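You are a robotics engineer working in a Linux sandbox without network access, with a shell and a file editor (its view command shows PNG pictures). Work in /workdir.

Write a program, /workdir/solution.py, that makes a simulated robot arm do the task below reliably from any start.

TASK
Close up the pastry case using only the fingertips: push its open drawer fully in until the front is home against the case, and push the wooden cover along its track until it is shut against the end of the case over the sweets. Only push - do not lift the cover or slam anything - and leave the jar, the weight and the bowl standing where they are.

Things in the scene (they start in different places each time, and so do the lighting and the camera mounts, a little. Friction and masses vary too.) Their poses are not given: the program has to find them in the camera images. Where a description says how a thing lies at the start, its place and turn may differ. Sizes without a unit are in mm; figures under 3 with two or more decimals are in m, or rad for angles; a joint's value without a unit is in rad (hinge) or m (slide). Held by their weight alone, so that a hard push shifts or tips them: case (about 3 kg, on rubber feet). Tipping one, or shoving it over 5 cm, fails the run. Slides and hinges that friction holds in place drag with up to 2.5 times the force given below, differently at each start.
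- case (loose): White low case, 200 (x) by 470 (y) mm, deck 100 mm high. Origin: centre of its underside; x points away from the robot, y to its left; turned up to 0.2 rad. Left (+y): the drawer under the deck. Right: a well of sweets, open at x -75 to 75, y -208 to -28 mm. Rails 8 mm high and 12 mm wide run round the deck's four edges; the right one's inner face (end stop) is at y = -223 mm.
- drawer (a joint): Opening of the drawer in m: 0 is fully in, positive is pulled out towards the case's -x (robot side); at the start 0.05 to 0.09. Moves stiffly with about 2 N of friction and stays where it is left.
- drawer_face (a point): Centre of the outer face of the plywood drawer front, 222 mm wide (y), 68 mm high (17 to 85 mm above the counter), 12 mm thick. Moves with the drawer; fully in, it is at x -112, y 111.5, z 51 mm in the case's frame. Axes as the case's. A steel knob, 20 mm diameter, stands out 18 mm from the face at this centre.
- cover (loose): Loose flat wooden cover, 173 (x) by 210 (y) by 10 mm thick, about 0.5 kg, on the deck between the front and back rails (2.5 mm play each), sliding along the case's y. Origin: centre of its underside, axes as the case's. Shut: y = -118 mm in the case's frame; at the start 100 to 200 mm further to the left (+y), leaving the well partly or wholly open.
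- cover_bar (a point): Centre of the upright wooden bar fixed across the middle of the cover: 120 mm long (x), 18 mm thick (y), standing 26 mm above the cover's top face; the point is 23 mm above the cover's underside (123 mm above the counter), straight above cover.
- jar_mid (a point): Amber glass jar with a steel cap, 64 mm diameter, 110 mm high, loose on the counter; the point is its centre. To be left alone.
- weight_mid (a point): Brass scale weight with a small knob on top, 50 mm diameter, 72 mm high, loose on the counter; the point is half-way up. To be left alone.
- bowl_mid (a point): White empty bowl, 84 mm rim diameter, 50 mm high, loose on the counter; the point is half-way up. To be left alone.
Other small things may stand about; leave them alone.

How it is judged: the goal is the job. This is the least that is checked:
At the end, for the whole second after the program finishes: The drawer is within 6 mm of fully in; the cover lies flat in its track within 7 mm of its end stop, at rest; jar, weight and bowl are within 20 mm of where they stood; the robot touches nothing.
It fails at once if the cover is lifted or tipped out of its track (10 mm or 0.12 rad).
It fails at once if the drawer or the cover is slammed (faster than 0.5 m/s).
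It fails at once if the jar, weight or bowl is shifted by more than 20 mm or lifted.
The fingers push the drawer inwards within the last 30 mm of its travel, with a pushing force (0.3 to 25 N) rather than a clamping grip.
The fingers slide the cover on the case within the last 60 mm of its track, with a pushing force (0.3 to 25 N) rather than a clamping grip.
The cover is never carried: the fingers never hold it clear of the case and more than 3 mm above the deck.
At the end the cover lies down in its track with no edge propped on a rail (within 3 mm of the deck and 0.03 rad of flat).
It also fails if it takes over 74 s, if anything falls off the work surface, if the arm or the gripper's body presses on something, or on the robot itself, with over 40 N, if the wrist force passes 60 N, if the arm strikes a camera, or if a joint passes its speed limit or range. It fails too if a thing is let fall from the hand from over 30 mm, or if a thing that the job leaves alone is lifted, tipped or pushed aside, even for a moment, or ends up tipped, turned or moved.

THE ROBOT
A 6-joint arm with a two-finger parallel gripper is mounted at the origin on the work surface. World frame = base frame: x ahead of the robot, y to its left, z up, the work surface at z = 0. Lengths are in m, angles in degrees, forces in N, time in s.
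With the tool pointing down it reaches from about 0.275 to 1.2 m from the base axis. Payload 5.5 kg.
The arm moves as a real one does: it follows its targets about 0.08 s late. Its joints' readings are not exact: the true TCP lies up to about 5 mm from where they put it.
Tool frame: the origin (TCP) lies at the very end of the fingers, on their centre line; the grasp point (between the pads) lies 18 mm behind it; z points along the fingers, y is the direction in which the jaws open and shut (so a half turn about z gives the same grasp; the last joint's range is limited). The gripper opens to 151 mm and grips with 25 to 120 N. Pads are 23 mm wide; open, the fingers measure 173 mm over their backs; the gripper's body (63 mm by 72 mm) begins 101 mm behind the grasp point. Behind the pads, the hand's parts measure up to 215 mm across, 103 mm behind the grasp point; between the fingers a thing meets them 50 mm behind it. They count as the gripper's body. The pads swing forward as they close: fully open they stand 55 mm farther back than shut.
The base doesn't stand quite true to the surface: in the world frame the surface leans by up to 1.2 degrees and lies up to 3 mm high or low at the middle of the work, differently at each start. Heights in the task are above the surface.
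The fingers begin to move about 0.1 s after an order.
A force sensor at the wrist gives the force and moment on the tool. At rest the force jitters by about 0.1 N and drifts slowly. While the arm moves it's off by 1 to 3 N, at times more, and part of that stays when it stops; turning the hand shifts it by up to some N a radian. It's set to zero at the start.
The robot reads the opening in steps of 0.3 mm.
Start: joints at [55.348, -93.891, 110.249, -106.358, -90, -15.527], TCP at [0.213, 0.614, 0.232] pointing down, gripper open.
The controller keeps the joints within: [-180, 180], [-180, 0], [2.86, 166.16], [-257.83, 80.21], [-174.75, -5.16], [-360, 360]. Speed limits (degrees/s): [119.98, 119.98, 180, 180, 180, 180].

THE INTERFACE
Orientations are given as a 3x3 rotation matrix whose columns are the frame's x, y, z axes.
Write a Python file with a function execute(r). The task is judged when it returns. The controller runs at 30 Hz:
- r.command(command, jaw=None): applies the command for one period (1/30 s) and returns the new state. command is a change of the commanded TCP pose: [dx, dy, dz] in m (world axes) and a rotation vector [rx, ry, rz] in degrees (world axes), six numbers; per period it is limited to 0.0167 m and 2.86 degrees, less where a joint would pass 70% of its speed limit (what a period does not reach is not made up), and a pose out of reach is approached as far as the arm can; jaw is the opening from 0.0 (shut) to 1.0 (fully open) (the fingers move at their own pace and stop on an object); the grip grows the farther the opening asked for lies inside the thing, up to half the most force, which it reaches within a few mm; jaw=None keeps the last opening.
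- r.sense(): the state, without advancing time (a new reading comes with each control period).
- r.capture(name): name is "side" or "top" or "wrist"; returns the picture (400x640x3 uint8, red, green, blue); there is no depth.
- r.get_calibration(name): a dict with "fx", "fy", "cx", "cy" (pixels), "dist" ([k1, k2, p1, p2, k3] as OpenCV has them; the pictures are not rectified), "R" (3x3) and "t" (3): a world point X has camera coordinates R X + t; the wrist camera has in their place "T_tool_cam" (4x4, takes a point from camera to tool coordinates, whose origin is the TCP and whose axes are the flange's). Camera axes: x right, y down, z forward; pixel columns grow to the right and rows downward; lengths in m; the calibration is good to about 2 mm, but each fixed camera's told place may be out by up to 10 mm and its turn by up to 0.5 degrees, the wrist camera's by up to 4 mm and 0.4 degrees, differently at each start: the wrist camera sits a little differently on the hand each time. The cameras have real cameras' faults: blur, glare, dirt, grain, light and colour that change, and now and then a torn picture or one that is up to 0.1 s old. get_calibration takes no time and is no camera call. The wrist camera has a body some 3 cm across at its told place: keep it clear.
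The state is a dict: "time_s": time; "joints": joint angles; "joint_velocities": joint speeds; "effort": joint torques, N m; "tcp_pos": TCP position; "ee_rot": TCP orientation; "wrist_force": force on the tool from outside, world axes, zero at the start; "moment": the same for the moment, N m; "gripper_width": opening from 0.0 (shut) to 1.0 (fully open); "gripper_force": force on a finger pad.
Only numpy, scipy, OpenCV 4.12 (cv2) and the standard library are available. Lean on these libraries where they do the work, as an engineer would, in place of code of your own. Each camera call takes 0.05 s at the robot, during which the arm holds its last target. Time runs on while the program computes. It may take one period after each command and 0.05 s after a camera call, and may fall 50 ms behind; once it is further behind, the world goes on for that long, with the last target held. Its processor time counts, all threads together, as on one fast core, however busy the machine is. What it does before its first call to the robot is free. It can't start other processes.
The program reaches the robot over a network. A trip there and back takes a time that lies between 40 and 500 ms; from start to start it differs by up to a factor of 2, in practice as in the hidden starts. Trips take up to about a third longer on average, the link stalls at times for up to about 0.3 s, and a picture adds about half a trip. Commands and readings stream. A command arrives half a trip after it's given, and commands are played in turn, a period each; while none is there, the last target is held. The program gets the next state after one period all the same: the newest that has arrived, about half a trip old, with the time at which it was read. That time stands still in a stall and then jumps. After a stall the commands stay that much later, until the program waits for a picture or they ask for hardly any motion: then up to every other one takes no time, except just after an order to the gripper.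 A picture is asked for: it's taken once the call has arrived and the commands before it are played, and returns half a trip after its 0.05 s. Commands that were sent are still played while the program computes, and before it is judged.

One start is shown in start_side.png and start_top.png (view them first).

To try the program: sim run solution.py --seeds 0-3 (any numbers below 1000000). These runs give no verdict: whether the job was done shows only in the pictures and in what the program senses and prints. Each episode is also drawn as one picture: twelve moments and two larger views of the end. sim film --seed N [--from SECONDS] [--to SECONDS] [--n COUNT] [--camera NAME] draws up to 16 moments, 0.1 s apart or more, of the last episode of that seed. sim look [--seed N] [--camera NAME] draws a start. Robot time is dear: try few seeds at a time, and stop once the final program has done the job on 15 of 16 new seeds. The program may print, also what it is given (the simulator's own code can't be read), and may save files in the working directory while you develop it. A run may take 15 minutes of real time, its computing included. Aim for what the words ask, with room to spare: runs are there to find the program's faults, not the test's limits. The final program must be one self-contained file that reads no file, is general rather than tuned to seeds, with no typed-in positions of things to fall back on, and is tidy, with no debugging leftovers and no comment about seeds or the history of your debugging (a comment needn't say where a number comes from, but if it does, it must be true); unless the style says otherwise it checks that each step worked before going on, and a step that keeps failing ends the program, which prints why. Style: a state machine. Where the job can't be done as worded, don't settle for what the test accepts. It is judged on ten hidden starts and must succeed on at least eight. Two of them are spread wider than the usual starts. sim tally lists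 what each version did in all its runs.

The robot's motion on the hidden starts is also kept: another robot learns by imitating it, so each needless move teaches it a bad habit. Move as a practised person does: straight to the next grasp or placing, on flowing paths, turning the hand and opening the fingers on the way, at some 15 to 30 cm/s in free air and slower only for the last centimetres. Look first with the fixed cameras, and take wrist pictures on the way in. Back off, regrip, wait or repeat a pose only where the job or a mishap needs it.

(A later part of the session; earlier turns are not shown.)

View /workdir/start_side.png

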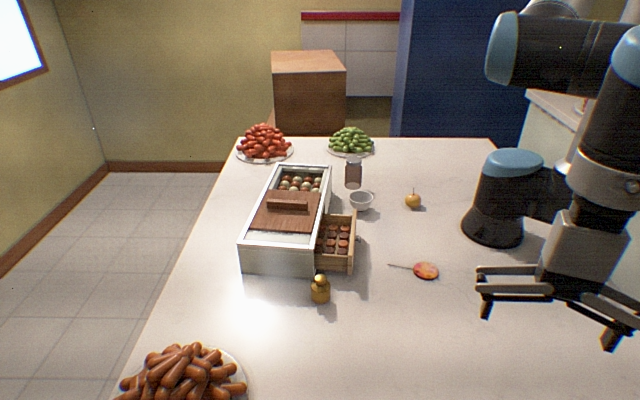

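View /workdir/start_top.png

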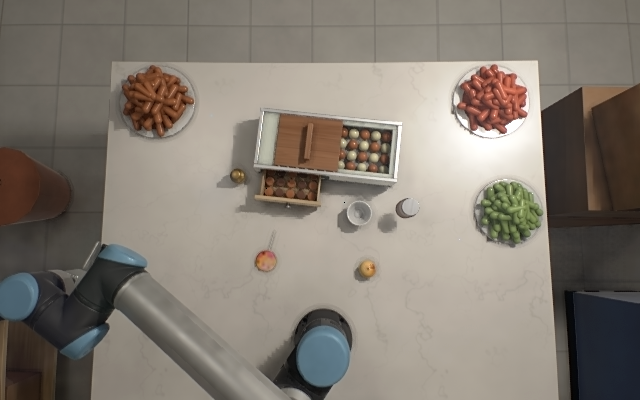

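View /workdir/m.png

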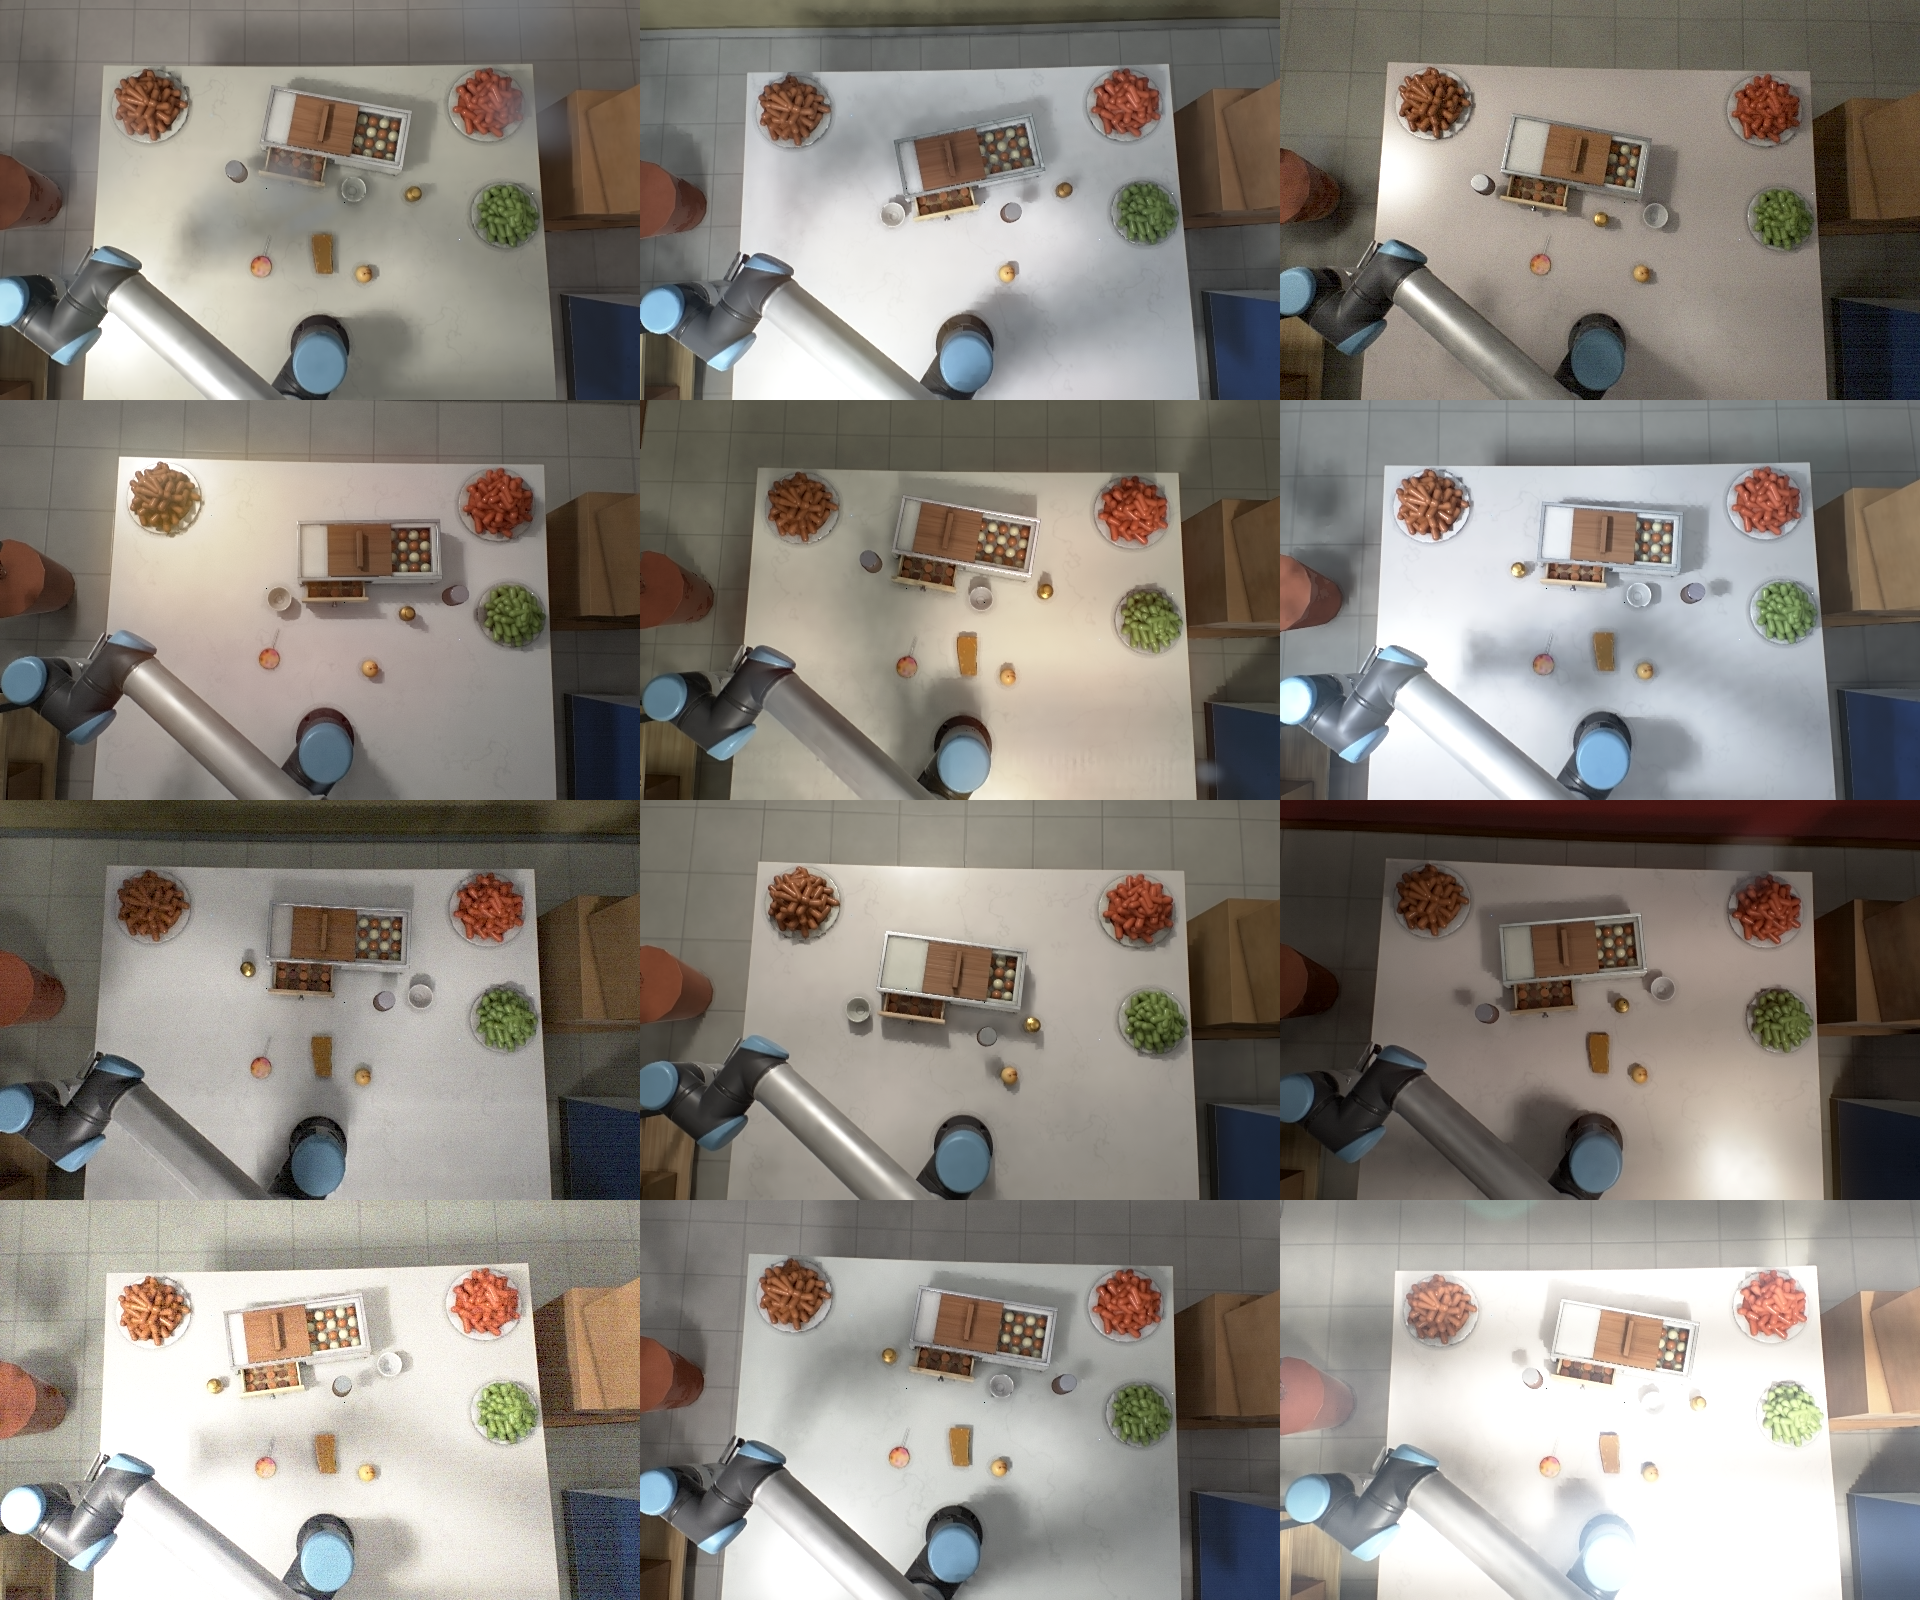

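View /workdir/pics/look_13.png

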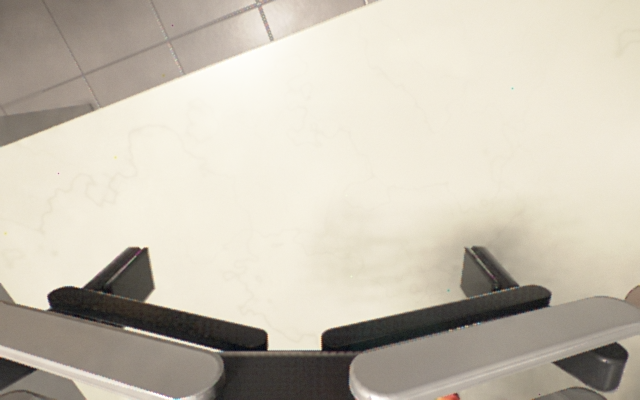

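```bash
cd /workdir; cat > grab.py <<'E'
import numpy as np, pickle, time, os, glob
def execute(r):
    s=r.sense()
    d={'s':s}
    for n in ('top','side','wrist'):
        d[n]=r.capture(n); d['c'+n]=r.get_calibration(n)
        print(n,r.sense()['time_s'])
    import hashlib
    k=int(time.time()*1000)
    pickle.dump(d,open('/workdir/d/g_%d.pkl'%k,'wb'))
    np.set_printoptions(precision=4,suppress=True)
    print(k,s); print({n:d['c'+n] for n in ('top','side','wrist')})
E
time sim run grab.py --seeds 0; ls d
```

```text
seed 0: ran (2.85 s)
  peaks (forces smoothed over 0.04 s; joint_speed as a share of its limit): {'wrist_N': 0.04, 'joint_speed': 0.0}
  printed:
    top 0.3333
    side 0.8833
    wrist 1.35
    1799217035801 {'time_s': 0.0, 'joints': array([  55.3477,  -93.8906,  110.2487, -106.3581,  -90.0001,  -15.5273]), 'joint_velocities': array([ 0.051 , -0.0294, -0.1043, -0.0627, -0.0867,  0.0022]), 'effort': array([  0.0207, -41.2361, -47.1233,  -4.52  ,  -0.0108,   0.0017]), 'tcp_pos': array([0.213 , 0.6141, 0.232 ]), 'ee_rot': array([[ 0.3276,  0.9448,  0.    ],
           [ 0.9448, -0.3276, -0.    ],
           [ 0.    ,  0.    , -1.    ]]), 'wrist_force': array([0., 0., 0.]), 'moment': array([-0.    , -0.0005,  0.0003]), 'gripper_force': 0.0, 'gripper_width': 0.9995888594164458}
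    {'top': {'fx': 485.0, 'fy': 485.0, 'cx': 310.5, 'cy': 179.0, 'dist': array([ 0.16, -0.22,  0.  ,  0.  ,  0.  ]), 'R': array([[-0.0102, -0.9999, -0.0106],
           [-0.99  ,  0.0116, -0.1403],
           [ 0.1404,  0.009 , -0.9901]]), 't': array([0.0341, 0.5435, 1.6038])}, 'side': {'fx': 390.7, 'fy': 390.15, 'cx': 324.14, 'cy': 202.49, 'dist': array([-0.0551,  0.0623, -0.0006,  0.0009, -0.0206]), 'R': array([[-0.9995, -0.0243,  0.0204],
           [-0.0305,  0.5604, -0.8276],
           [ 0.0086, -0.8279, -0.5609]]), 't': array([0.5336, 0.0776, 1.2171])}, 'wrist': {'fx': 387.35, 'fy': 386.82, 'cx': 329.25, 'cy': 203.15, 'dist': array([-0.0568,  0.0683, -0.0002,  0.0008, -0.0218]), 'T_tool_cam': array([[ 0.0007, -0.9436, -0.331 ,  0.0903],
           [ 1.    ,  0.0005,  0.0008,  0.0126],
           [-0.0007, -0.331 ,  0.9436, -0.2229],
           [ 0.    ,  0.    ,  0.    ,  1.    ]])}}
1 run
g_1799217035801.pkl

real	0m19.478s
user	0m0.123s
sys	0m0.035s
```

```bash
cd /workdir; python3 -c "
import cv2,numpy as np
ims=[]
for k,(x,y) in {2:(230,90),9:(200,90),10:(200,70),12:(240,70)}.items():
    im=cv2.imread(f'pics/look_{k}.png')[y:y+150,x:x+220]; ims.append(cv2.resize(im,None,fx=4,fy=4,interpolation=cv2.INTER_CUBIC))
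cv2.imwrite('m.png',np.vstack([np.hstack(ims[:2]),np.hstack(ims[2:])]))
im=cv2.imread('start_side.png');cv2.imwrite('m2.png',np.hstack([cv2.resize(im[140:320,220:400],None,fx=4,fy=4,interpolation=cv2.INTER_CUBIC),cv2.resize(im[190:370,460:640],None,fx=4,fy=4,interpolation=cv2.INTER_CUBIC)]))
"
```

View /workdir/m.png

View /workdir/m2.png

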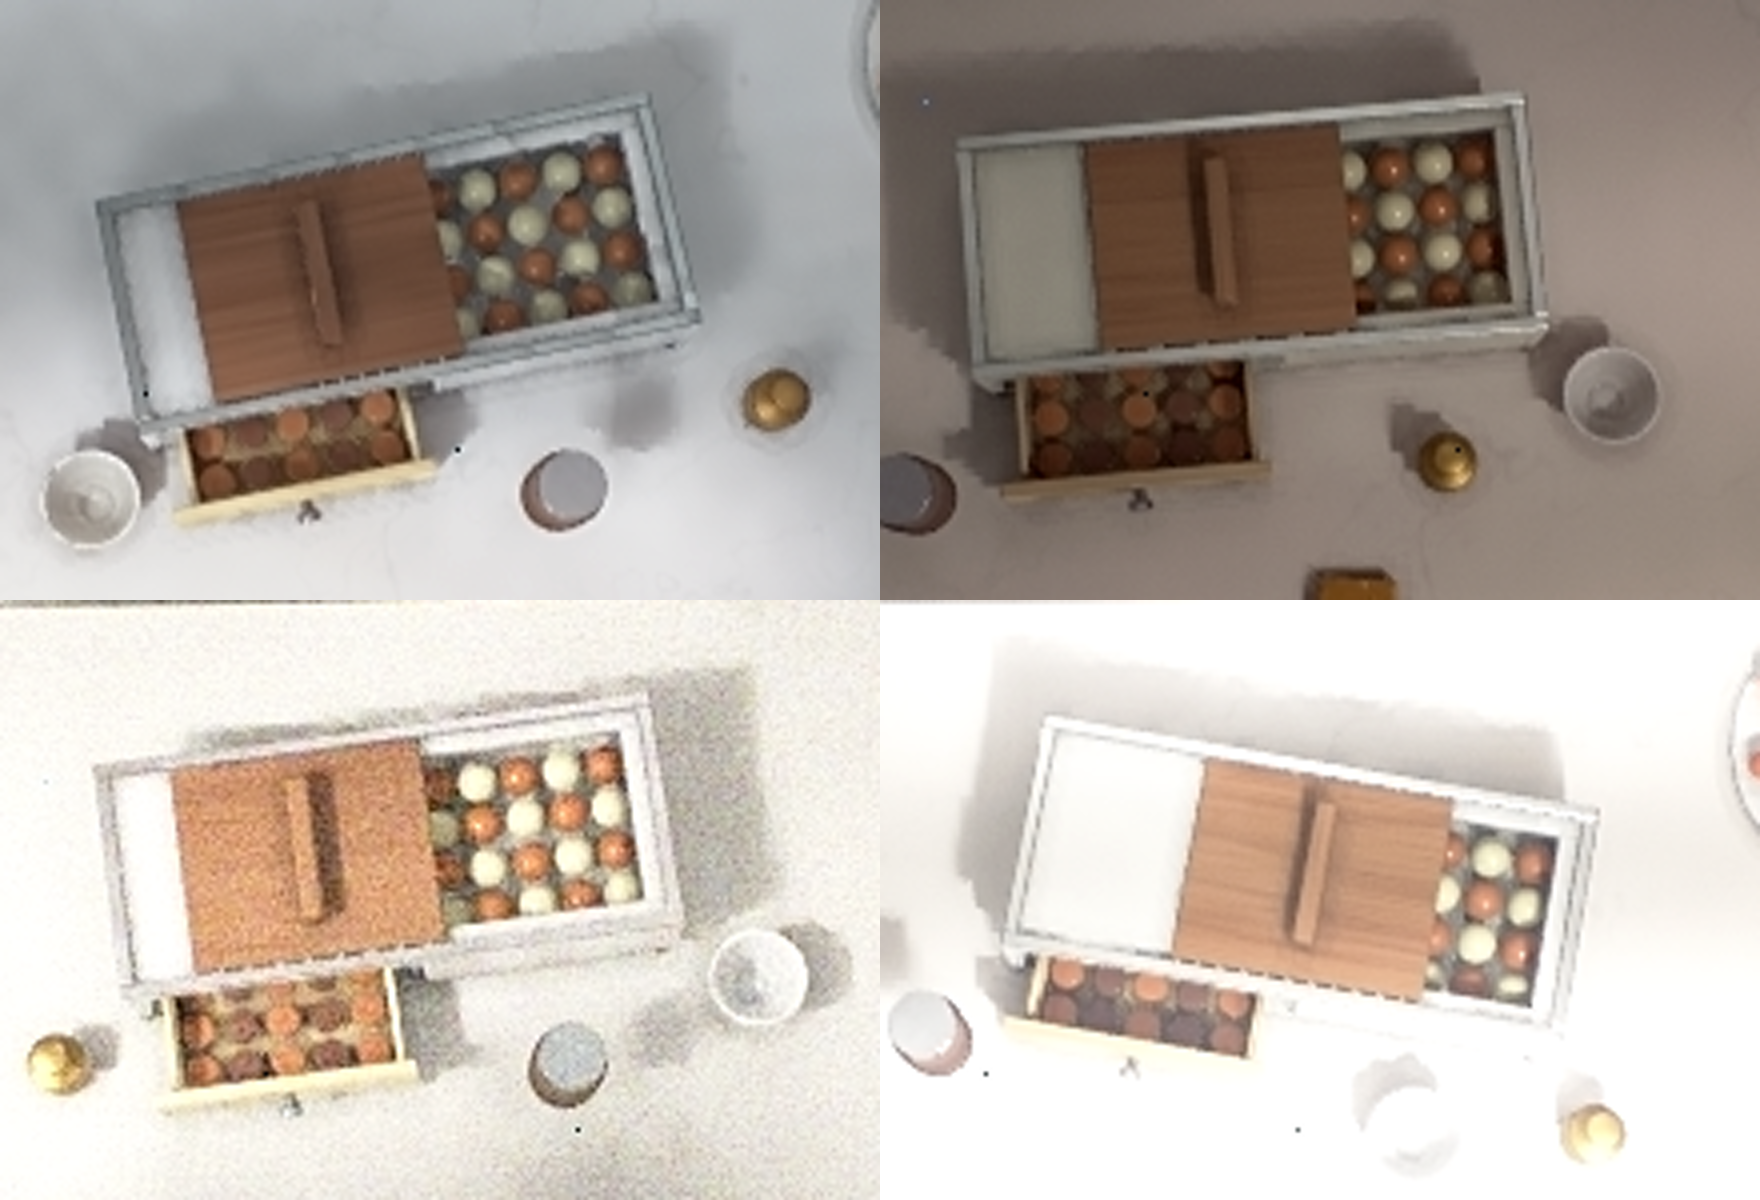

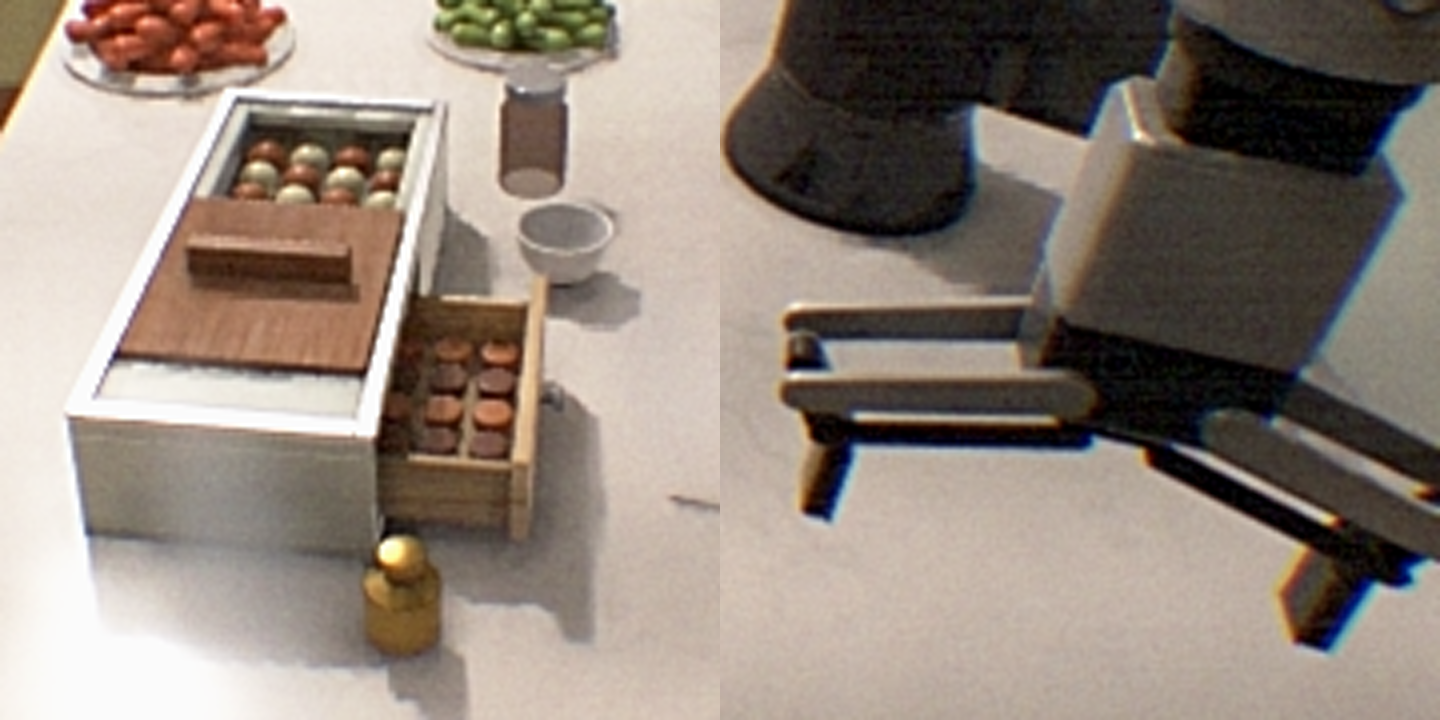

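```bash
cd /workdir; cat > vis0.py <<'E'
import numpy as np, cv2
from scipy.spatial.transform import Rotation as Rot
class View:
    def __init__(s,img,cal,state=None):
        s.img=img
        s.K=np.array([[cal['fx'],0,cal['cx']],[0,cal['fy'],cal['cy']],[0,0,1.]]); s.dist=np.asarray(cal['dist'],float)
        if 'T_tool_cam' in cal:
            T=np.asarray(cal['T_tool_cam']); s.R=(state['ee_rot']@T[:3,:3]).T; s.t=-s.R@(state['tcp_pos']+state['ee_rot']@T[:3,3])
        else: s.R=np.asarray(cal['R']); s.t=np.asarray(cal['t'])
        f=cv2.GaussianBlur(img.astype(np.float32),(0,0),0.7)+12
        s.warm=np.log(f[...,0]/f[...,2]); s.blue=np.log(f[...,2])
    def project(s,P):
        c=P.reshape(-1,3)@s.R.T+s.t
        x=c[:,:2]/c[:,2:]; r2=(x**2).sum(1,keepdims=True); k1,k2,p1,p2,k3=s.dist
        x=x*(1+r2*(k1+r2*(k2+r2*k3)))
        return (x*np.diag(s.K)[:2]+s.K[:2,2]).reshape(P.shape[:-1]+(2,))
    def sample(s,ch,P):
        uv=s.project(P).astype(np.float32)
        return cv2.remap(ch,uv.reshape(-1,uv.shape[-2],2),None,cv2.INTER_LINEAR,borderMode=cv2.BORDER_REPLICATE).reshape(P.shape[:-1])
def box(I,x0,x1,y0,y1,step):
    k=(max(1,round((y1-y0)/step)),max(1,round((x1-x0)/step)))
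    b=cv2.blur(I,k)
    return np.roll(b,(-round((x0+x1)/2/step),-round((y0+y1)/2/step)),(0,1))
def coarse(v):
    step=.005; best=(-9,)
    gx,gy=np.meshgrid(np.arange(.15,1.1,step),np.arange(-.6,.6,step),indexing='ij')
    for yaw in np.arange(-.36,.361,.04):
        R=Rot.from_euler('z',yaw).as_matrix()
        P=np.stack([gx,gy,gx*0+.11],-1)@R.T
        w=v.sample(v.warm,P); w=np.clip((w-np.median(w))/.3,0,1)
        B=lambda *a:box(w,*a,step)
        inside=np.minimum.reduce([B(x,x+.08,y,y+.1) for x in(-.08,0) for y in(-.1,0)])
        sc=inside-B(-.08,.08,.11,.14)-.5*B(.092,.105,-.2,.15)-.5*B(-.105,-.092,-.2,.15)-.5*B(-.08,.08,-.14,-.11)
        i=np.unravel_index(sc.argmax(),sc.shape)
        if sc[i]>best[0]: best=(sc[i],P[i],yaw)
    sc,c,yaw=best
    R=Rot.from_euler('z',yaw).as_matrix()
    def mean(ch,x0,x1,y0,y1,z,dx,dy):
        a,b=np.meshgrid(np.linspace(x0,x1,6),np.linspace(y0,y1,6))
        L=np.stack([a.ravel()+dx.ravel()[:,None],b.ravel()+dy.ravel()[:,None],np.full((dx.size,36),z-.11)],-1)
        return v.sample(ch,L@R.T+c).mean(1).reshape(dx.shape)
    d,cy=np.meshgrid(np.arange(.0,.12,.003),np.arange(-.05,.11,.003),indexing='ij')
    z=d*0
    s=mean(v.blue,-.06,.06,-.22,-.21,.1,z,-cy)-mean(v.blue,-.06,.06,-.206,-.196,.1,z,-cy)
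    for y0,y1,o in((.008,.025,-.028),(.198,.215,.028)):
        s+=mean(v.warm,-.14,-.11,y0,y1,.08,z,-cy)-mean(v.warm,-.14,-.11,y0+o,y1+o,.08,z,-cy)
    s+=mean(v.warm,-.112,-.1,.01,.21,.03,-d,-cy)-mean(v.warm,-.128,-.116,.01,.21,.017,-d,-cy)
    i=np.unravel_index(s.argmax(),s.shape)
    o=c-R@[0,cy[i],.11]
    return dict(o=o,yaw=yaw,cover=cy[i],drawer=d[i],sc=sc,s2=s[i])
def draw(v,m,im):
    R=Rot.from_euler('z',m['yaw']).as_matrix()
    for x0,x1,y0,y1,z in((-.1,.1,-.235,.235,.108),(-.0865,.0865,m['cover']-.105,m['cover']+.105,.11),(-.112-m['drawer'],-.1-m['drawer'],0,.2225,.085)):
        P=np.array([[x0,y0,z],[x1,y0,z],[x1,y1,z],[x0,y1,z]])@R.T+m['o']
        cv2.polylines(im,[(v.project(P)*16).astype(np.int32)],True,(0,255,0),1,cv2.LINE_AA,4)
E
cat > t0.py <<'E'
from vis0 import *
import pickle,glob,time
d=pickle.load(open(glob.glob('d/g_*')[0],'rb'))
o=[]
for k in range(1,13):
    im=cv2.imread(f'pics/look_{k}.png'); v=View(im[...,::-1].copy(),d['ctop']);t=time.time(); m=coarse(v); print(k,m,time.time()-t); draw(v,m,im); o.append(cv2.resize(im[60:260,180:480],None,fx=2,fy=2))
cv2.imwrite('m.png',np.vstack([np.hstack(o[i:i+3]) for i in range(0,12,3)]))
E
python3 t0.py
```

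View /workdir/m.png

```text
1 {'o': array([ 0.41770558, -0.58722742,  0.        ]), 'yaw': np.float64(-0.1200000000000001), 'cover': np.float64(-0.016999999999999973), 'drawer': np.float64(0.024), 'sc': np.float32(0.7242088), 's2': np.float32(0.12627509)} 0.5762183666229248
2 {'o': array([ 0.42063452, -0.60470373,  0.        ]), 'yaw': np.float64(-0.1200000000000001), 'cover': np.float64(0.01000000000000005), 'drawer': np.float64(0.117), 'sc': np.float32(0.6989129), 's2': np.float32(0.1117716)} 0.5166442394256592
3 {'o': array([ 0.40572649, -0.57024733,  0.        ]), 'yaw': np.float64(-0.08000000000000013), 'cover': np.float64(-0.01399999999999997), 'drawer': np.float64(0.117), 'sc': np.float32(0.79736334), 's2': np.float32(0.32736987)} 0.4756135940551758
4 {'o': array([ 0.42000317, -0.59855938,  0.        ]), 'yaw': np.float64(-0.1600000000000001), 'cover': np.float64(-0.010999999999999968), 'drawer': np.float64(0.117), 'sc': np.float32(0.73235875), 's2': np.float32(0.17514485)} 0.5431327819824219
5 {'o': array([ 0.39886295, -0.61819443,  0.        ]), 'yaw': np.float64(-0.1200000000000001), 'cover': np.float64(0.016000000000000056), 'drawer': np.float64(0.117), 'sc': np.float32(0.72186315), 's2': np.float32(0.14437391)} 0.511932373046875
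6 {'o': array([0.79205195, 0.53164152, 0.        ]), 'yaw': np.float64(0.11999999999999977), 'cover': np.float64(0.02200000000000006), 'drawer': np.float64(0.0), 'sc': np.float32(0.6563223), 's2': np.float32(0.097741075)} 0.5124857425689697
7 {'o': array([ 0.40006007, -0.60826634,  0.        ]), 'yaw': np.float64(-0.1200000000000001), 'cover': np.float64(0.016000000000000056), 'drawer': np.float64(0.117), 'sc': np.float32(0.760481), 's2': np.float32(0.17357583)} 0.5103166103363037
8 {'o': array([ 0.39914613, -0.57088297,  0.        ]), 'yaw': np.float64(-0.1600000000000001), 'cover': np.float64(-0.05), 'drawer': np.float64(0.117), 'sc': np.float32(0.8144819), 's2': np.float32(0.056384295)} 0.49500536918640137
9 {'o': array([ 0.39914419, -0.58978379,  0.        ]), 'yaw': np.float64(-0.08000000000000013), 'cover': np.float64(0.016000000000000056), 'drawer': np.float64(0.078), 'sc': np.float32(0.7473948), 's2': np.float32(0.3940675)} 0.5215907096862793
10 {'o': array([ 0.42823223, -0.5834605 ,  0.        ]), 'yaw': np.float64(-0.1200000000000001), 'cover': np.float64(-0.016999999999999973), 'drawer': np.float64(0.066), 'sc': np.float32(0.73919165), 's2': np.float32(0.096341155)} 0.5298464298248291
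11 {'o': array([ 0.42203707, -0.55450042,  0.        ]), 'yaw': np.float64(-0.08000000000000013), 'cover': np.float64(-0.02599999999999998), 'drawer': np.float64(0.066), 'sc': np.float32(0.7981719), 's2': np.float32(0.1113271)} 0.50974440574646
12 {'o': array([ 0.67005036, -0.08058238,  0.        ]), 'yaw': np.float64(-0.24000000000000005), 'cover': np.float64(-0.010999999999999968), 'drawer': np.float64(0.042), 'sc': np.float32(0.68170667), 's2': np.float32(1.0057917)} 0.49040818214416504
```

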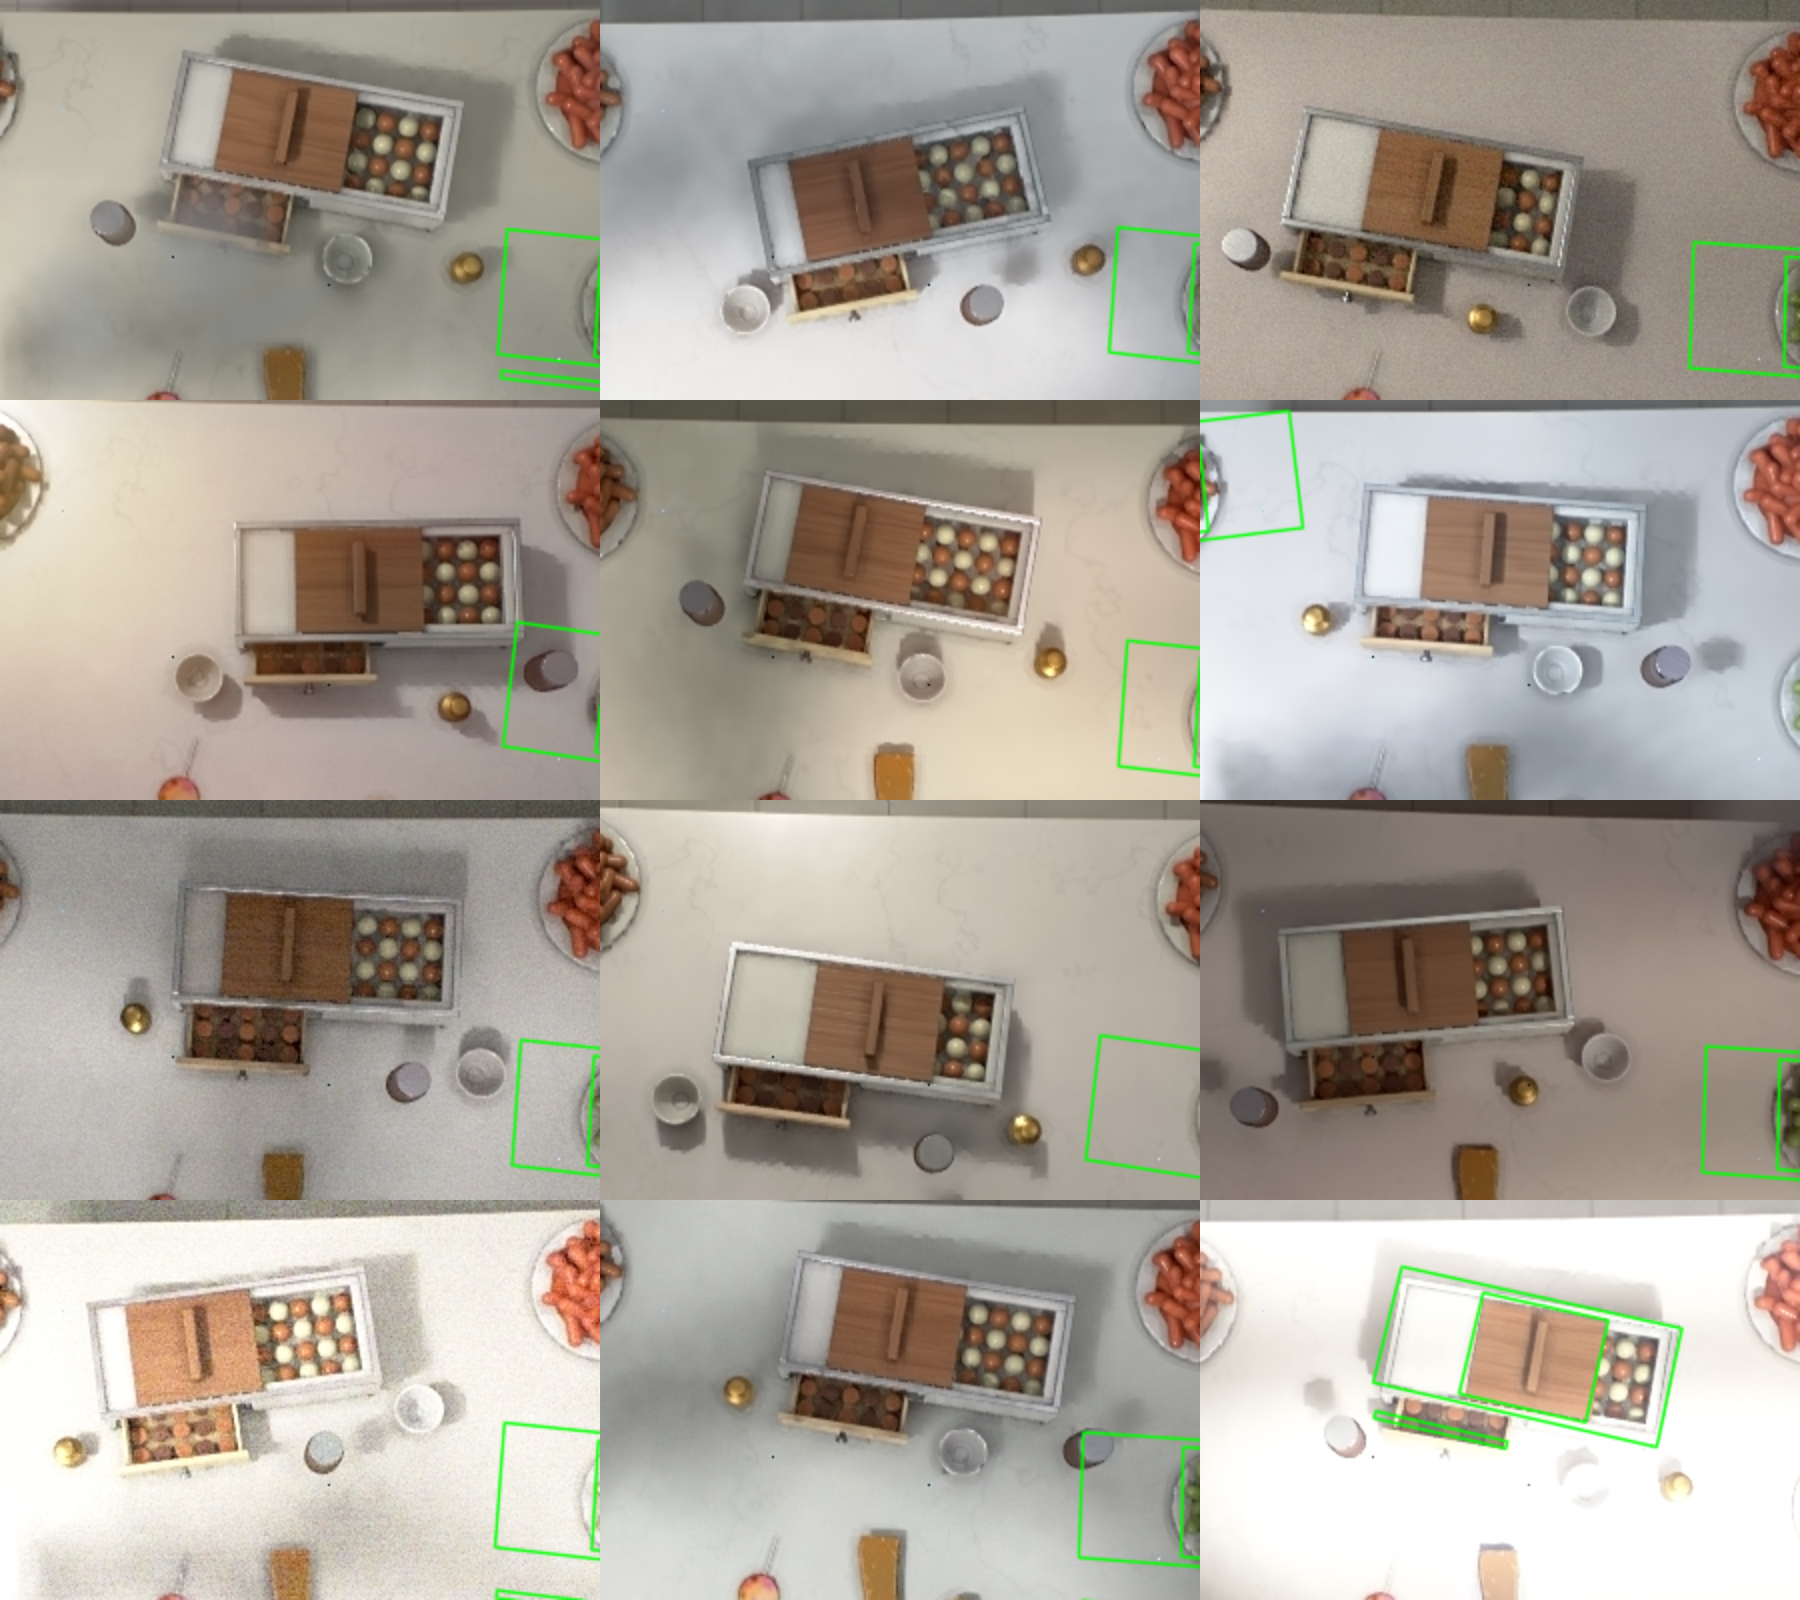

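```bash
cd /workdir; python3 - <<'E'
s=open('vis0.py').read()
a=s.index("    step=.005");b=s.index("    sc,c,yaw=best")
s=s[:a]+'''    step=.005; best=(-9,)
    gx,gy=np.meshgrid(np.arange(.1,1.1,step),np.arange(-.65,.65,step),indexing='ij')
    G=np.stack([gx,gy,gx*0+.11],-1)
    w0=v.sample(v.warm,G); w0=np.clip((w0-np.median(w0))/.3,0,1)
    mid=(w0.shape[1]/2,w0.shape[0]/2)
    for yaw in np.arange(-.36,.361,.03):
        M=cv2.getRotationMatrix2D(mid,np.degrees(yaw),1)
        w=cv2.warpAffine(w0,M,w0.shape[::-1],flags=cv2.INTER_LINEAR|cv2.WARP_INVERSE_MAP)
        B=lambda *a:box(w,*a,step)
        inside=np.minimum.reduce([B(x,x+.04,y,y+.04) for x in(-.08,.04) for y in(-.1,.06)]+[B(-.08,.08,-.1,.1)])
        sc=inside-B(-.08,.08,.11,.14)-.5*B(.092,.105,-.2,.15)-.5*B(-.105,-.092,-.2,.15)-.5*B(-.08,.08,-.14,-.11)+B(-.16,-.125,.02,.14)
        i=np.unravel_index(sc.argmax(),sc.shape)
        if sc[i]>best[0]:
            col,row=M@[i[1],i[0],1]; best=(sc[i],G[0,0]+[row*step,col*step,0],yaw)
'''+s[b:]
open('vis0.py','w').write(s)
E
python3 t0.py
```

View /workdir/m.png

```text
1 {'o': array([ 0.98364094, -0.7178305 ,  0.        ]), 'yaw': np.float64(-0.029999999999999694), 'cover': np.float64(0.07600000000000011), 'drawer': np.float64(0.096), 'sc': np.float32(0.9823269), 's2': np.float32(0.47716916)} 0.29036378860473633
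2 {'o': array([ 6.14314176e-01, -2.28057966e-02, -2.77555756e-17]), 'yaw': np.float64(0.1800000000000005), 'cover': np.float64(0.05500000000000009), 'drawer': np.float64(0.045), 'sc': np.float32(1.5554593), 's2': np.float32(1.5068957)} 0.2767953872680664
3 {'o': array([0.61901621, 0.07770704, 0.        ]), 'yaw': np.float64(-0.23999999999999988), 'cover': np.float64(-0.004999999999999963), 'drawer': np.float64(0.063), 'sc': np.float32(1.5759716), 's2': np.float32(1.7098932)} 0.2842600345611572
4 {'o': array([ 0.635, -0.152,  0.   ]), 'yaw': np.float64(3.3306690738754696e-16), 'cover': np.float64(0.02200000000000006), 'drawer': np.float64(0.036000000000000004), 'sc': np.float32(1.5190086), 's2': np.float32(1.9905227)} 0.258136510848999
5 {'o': array([ 6.83132628e-01, -1.77190915e-02,  1.38777878e-17]), 'yaw': np.float64(-0.20999999999999985), 'cover': np.float64(0.05500000000000009), 'drawer': np.float64(0.054), 'sc': np.float32(1.5680053), 's2': np.float32(1.8932959)} 0.2628641128540039
6 {'o': array([ 0.68222926, -0.0345304 ,  0.        ]), 'yaw': np.float64(-0.08999999999999975), 'cover': np.float64(0.02200000000000006), 'drawer': np.float64(0.036000000000000004), 'sc': np.float32(1.5991162), 's2': np.float32(1.3792678)} 0.3057520389556885
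7 {'o': array([ 0.6847823 , -0.06187052,  0.        ]), 'yaw': np.float64(-0.08999999999999975), 'cover': np.float64(0.049000000000000085), 'drawer': np.float64(0.078), 'sc': np.float32(1.4670765), 's2': np.float32(1.6696326)} 0.2942044734954834
8 {'o': array([0.56896703, 0.02495907, 0.        ]), 'yaw': np.float64(-0.17999999999999983), 'cover': np.float64(-0.01399999999999997), 'drawer': np.float64(0.051000000000000004), 'sc': np.float32(1.5594503), 's2': np.float32(1.9184368)} 0.28957271575927734
9 {'o': array([0.63964219, 0.09054003, 0.        ]), 'yaw': np.float64(0.060000000000000386), 'cover': np.float64(0.02200000000000006), 'drawer': np.float64(0.069), 'sc': np.float32(1.5887625), 's2': np.float32(2.2115557)} 0.28888916969299316
10 {'o': array([0.69949965, 0.077742  , 0.        ]), 'yaw': np.float64(0.15000000000000047), 'cover': np.float64(0.05800000000000009), 'drawer': np.float64(0.054), 'sc': np.float32(1.40396), 's2': np.float32(1.2426229)} 0.35375094413757324
11 {'o': array([ 7.11622409e-01, -7.59370641e-02,  1.38777878e-17]), 'yaw': np.float64(-0.20999999999999985), 'cover': np.float64(0.04600000000000008), 'drawer': np.float64(0.051000000000000004), 'sc': np.float32(1.4886205), 's2': np.float32(1.8508229)} 0.29227685928344727
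12 {'o': array([ 6.71268957e-01, -7.99045413e-02,  1.38777878e-17]), 'yaw': np.float64(-0.2699999999999999), 'cover': np.float64(-0.016999999999999973), 'drawer': np.float64(0.045), 'sc': np.float32(1.2130008), 's2': np.float32(0.89894176)} 0.2677881717681885
```

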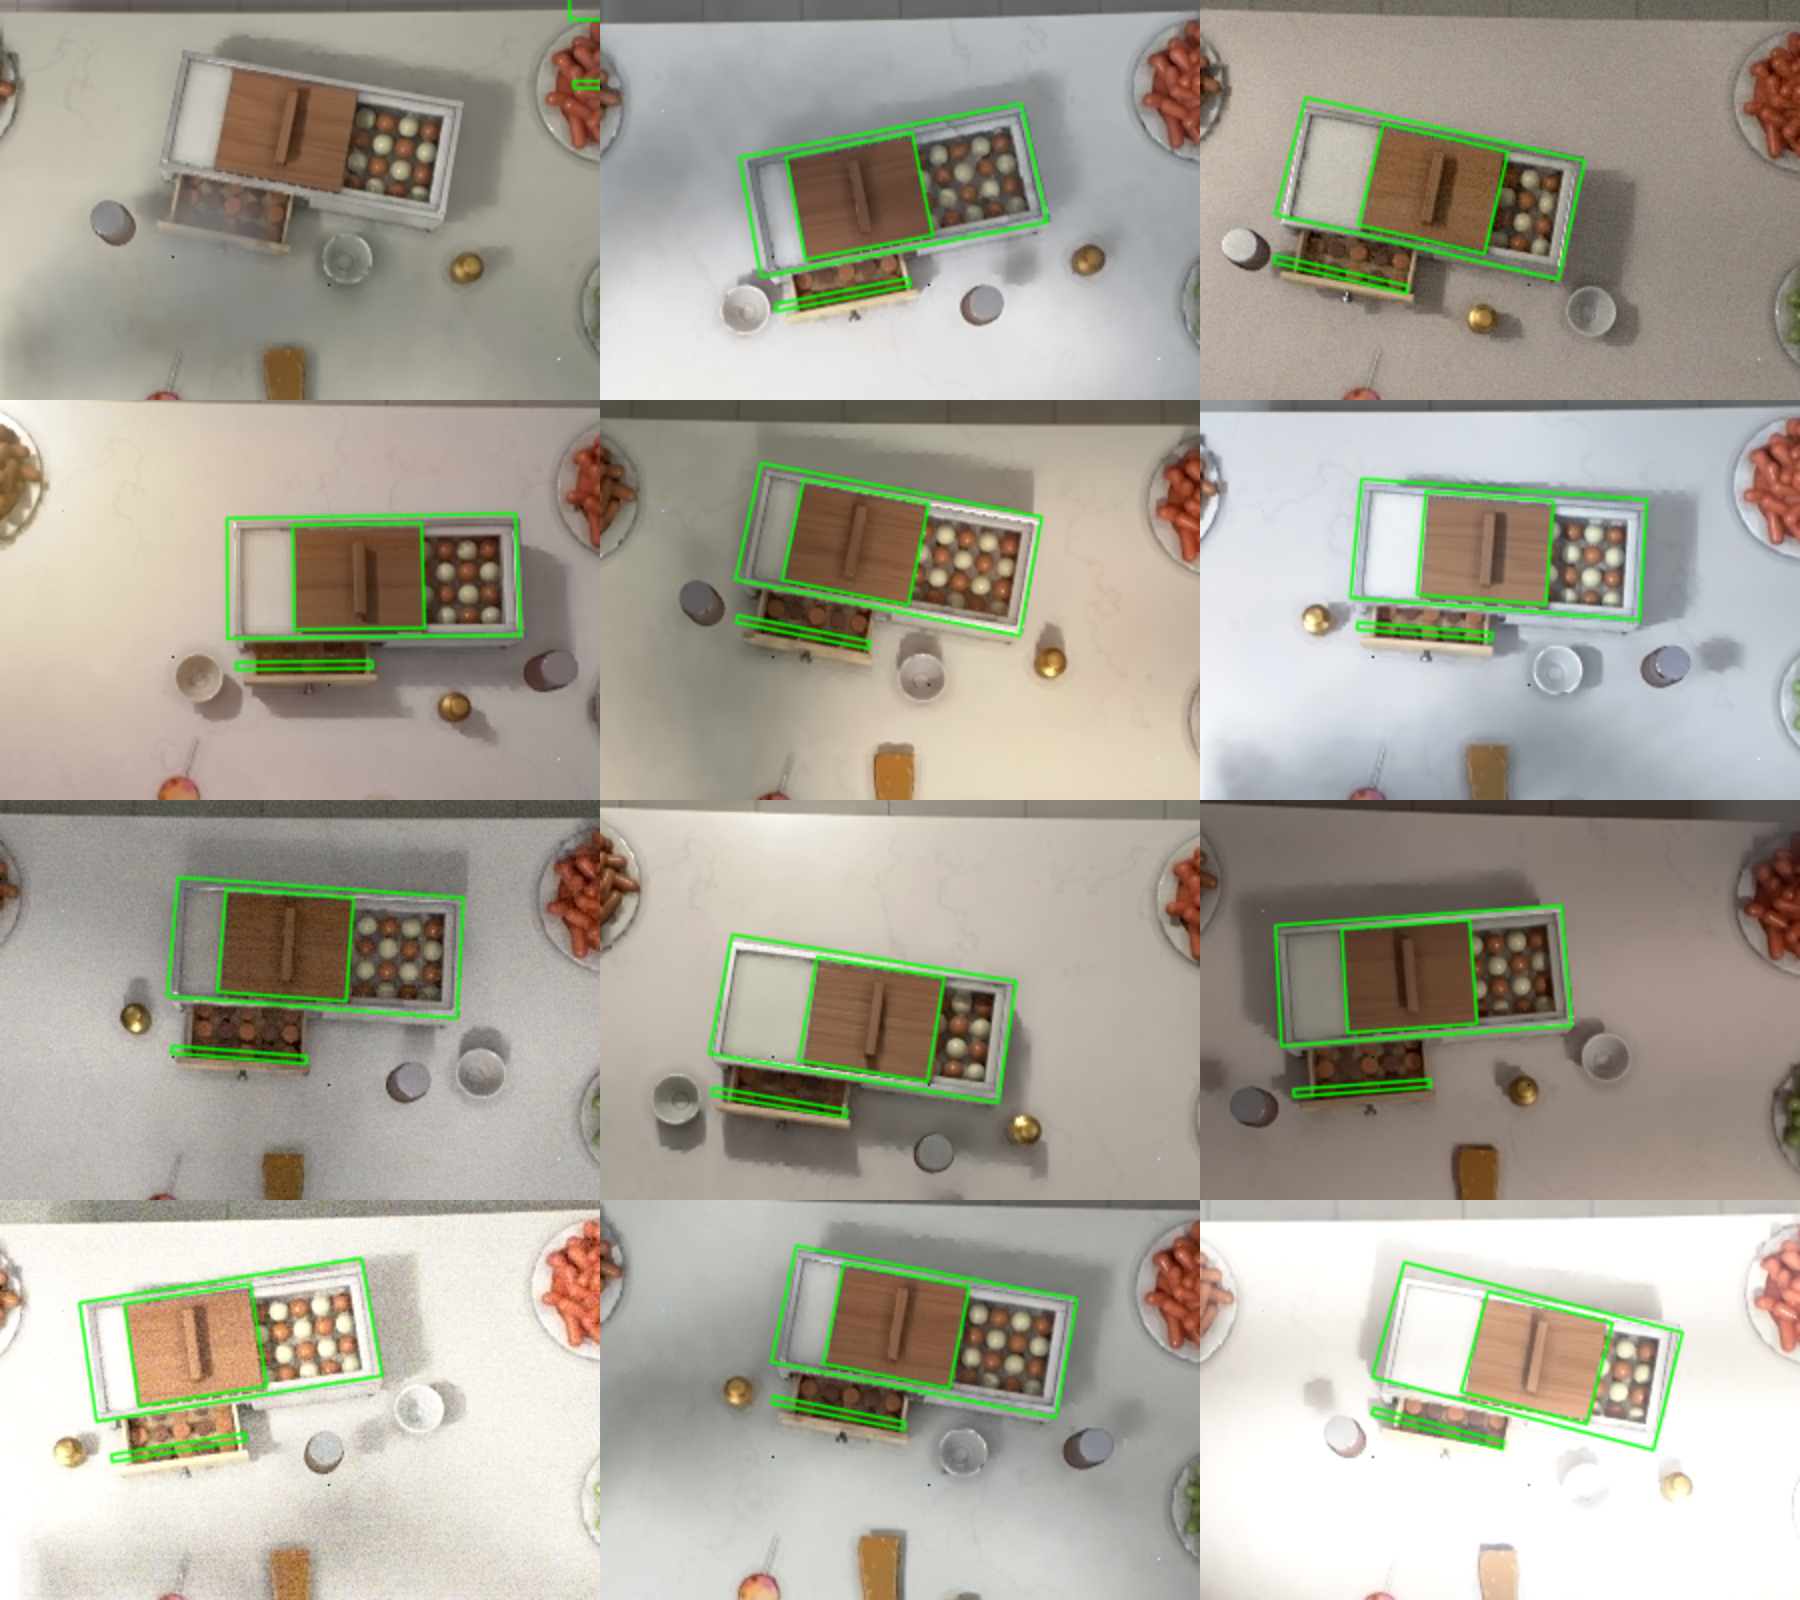

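```bash
cd /workdir; cat vis0.py > ex1.py; cat >> ex1.py <<'E'
import pickle,time
from scipy.spatial.transform import Slerp
def execute(r):
    np.set_printoptions(precision=4,suppress=True)
    s=r.sense(); D={'views':[], 'log':[]}
    st={'p':s['tcp_pos'].copy(),'R':Rot.from_matrix(s['ee_rot'])}
    def cap(n):
        im=r.capture(n); s=r.sense(); D['views'].append((n,im,r.get_calibration(n),s)); print(n,s['time_s'],s['tcp_pos']-st['p']); return View(im,r.get_calibration(n),s)
    def step(p,R):
        s=r.command(np.r_[p-st['p'],(R*st['R'].inv()).as_rotvec(degrees=True)],jaw=0.); st['p']=p.copy(); st['R']=R
        D['log'].append(np.r_[s['time_s'],p,s['tcp_pos'],s['wrist_force'],s['gripper_width'],s['gripper_force'],time.time()]); return s
    def go(p,R,T):
        p0=st['p'].copy(); sl=Slerp([0,1],Rot.concatenate([st['R'],R])); n=int(T*30)
        for i in range(1,n+1):
            u=i/n;u=u*u*(3-2*u); step(p0+(p-p0)*u,sl(u))
    m=coarse(cap('top')); cap('side'); print(m)
    C=Rot.from_euler('z',m['yaw']); W=lambda *a:C.apply(a)+m['o']
    H=lambda t:C*Rot.from_euler('y',-t,degrees=True)*Rot.from_euler('x',180,degrees=True)
    go(W(-.2,.07,.26),H(20),3.2); cap('wrist'); cap('wrist')
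    go(W(-.2,.07,.2),H(20),.7); cap('wrist')
    go(W(-.25,.06,.12),H(20),.8);go(W(-.25,.06,.06),H(20),.7); cap('wrist')
    for i in range(10): s=step(st['p'],st['R'])
    f0=s['wrist_force']; ax=C.apply([1,0,0]); x=-.25
    while x<-.10:
        v=.04 if x<-.15 else .008
        x+=v/30; s=step(W(x,.06,.06),st['R'])
        if -(s['wrist_force']-f0)@ax>10: break
    print('x',x)
    for i in range(25): s=step(st['p'],st['R'])
    cap('wrist');cap('side')
    go(W(x-.02,.06,.06),H(20),.5); go(W(x-.01,.08,.17),H(20),.9); cap('wrist')
    go(W(-.03,m['cover']+.05,.18),H(20),1.); cap('wrist');cap('side');cap('top')
    D['m']=m
    pickle.dump(D,open('/workdir/d/e_%d.pkl'%(time.time()*1000),'wb'))
E
sim run ex1.py --seeds 1-2; ls d
```

```text
seed 1: ran (23.42 s, 0.07 s of it while the program computed)
  peaks (forces smoothed over 0.04 s; joint_speed as a share of its limit): {'wrist_N': 16.2, 'joint_speed': 0.49}
  printed:
    top 0.375 [ 0. -0.  0.]
    side 0.8917 [ 0. -0.  0.]
    {'o': array([ 0.606, -0.005, -0.   ]), 'yaw': np.float64(0.1800000000000005), 'cover': np.float64(0.061000000000000096), 'drawer': np.float64(0.048), 'sc': np.float32(1.5516977), 's2': np.float32(1.4273903)}
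    wrist 4.75 [ 0. -0. -0.]
    wrist 5.2583 [ 0. -0.  0.]
    wrist 6.5167 [-0.  0. -0.]
    wrist 8.6083 [-0.  0. -0.]
    x -0.11746666666666747
    wrist 16.7833 [-0.0009  0.0001 -0.0008]
    side 17.2917 [-0.0009  0.0001 -0.0008]
    wrist 19.2917 [0.     0.     0.0001]
    wrist 20.8833 [ 0.  0. -0.]
    side 21.4333 [-0. -0. -0.]
    top 21.9667 [ 0. -0.  0.]
seed 2: ran (19.27 s, 0.09 s of it while the program computed)
  peaks (forces smoothed over 0.04 s; joint_speed as a share of its limit): {'wrist_N': 22.5, 'joint_speed': 0.21}
  printed:
    top 0.3 [-0.  0.  0.]
    side 0.75 [ 0. -0.  0.]
    {'o': array([0.6249, 0.0809, 0.    ]), 'yaw': np.float64(-0.17999999999999983), 'cover': np.float64(0.0010000000000000425), 'drawer': np.float64(0.06), 'sc': np.float32(1.5632612), 's2': np.float32(1.826736)}
    wrist 4.375 [ 0. -0. -0.]
    wrist 4.7333 [ 0. -0.  0.]
    wrist 5.8667 [-0.0001 -0.     -0.0001]
    wrist 7.7833 [-0.0001 -0.     -0.0001]
    x -0.13720000000000068
    wrist 13.3667 [-0.0006  0.0005 -0.0003]
    side 13.7417 [-0.0006  0.0005 -0.0003]
    wrist 15.55 [0.0002 0.     0.0002]
    wrist 17.0417 [ 0. -0. -0.]
    side 17.4417 [ 0. -0. -0.]
    top 17.8167 [ 0. -0. -0.]
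seed 1 drawn, picture: /workdir/pics/film_3_1.png
seed 2 drawn, picture: /workdir/pics/film_3_2.png
2 run
e_1799217310898.pkl
e_1799217339314.pkl
g_1799217035801.pkl
```

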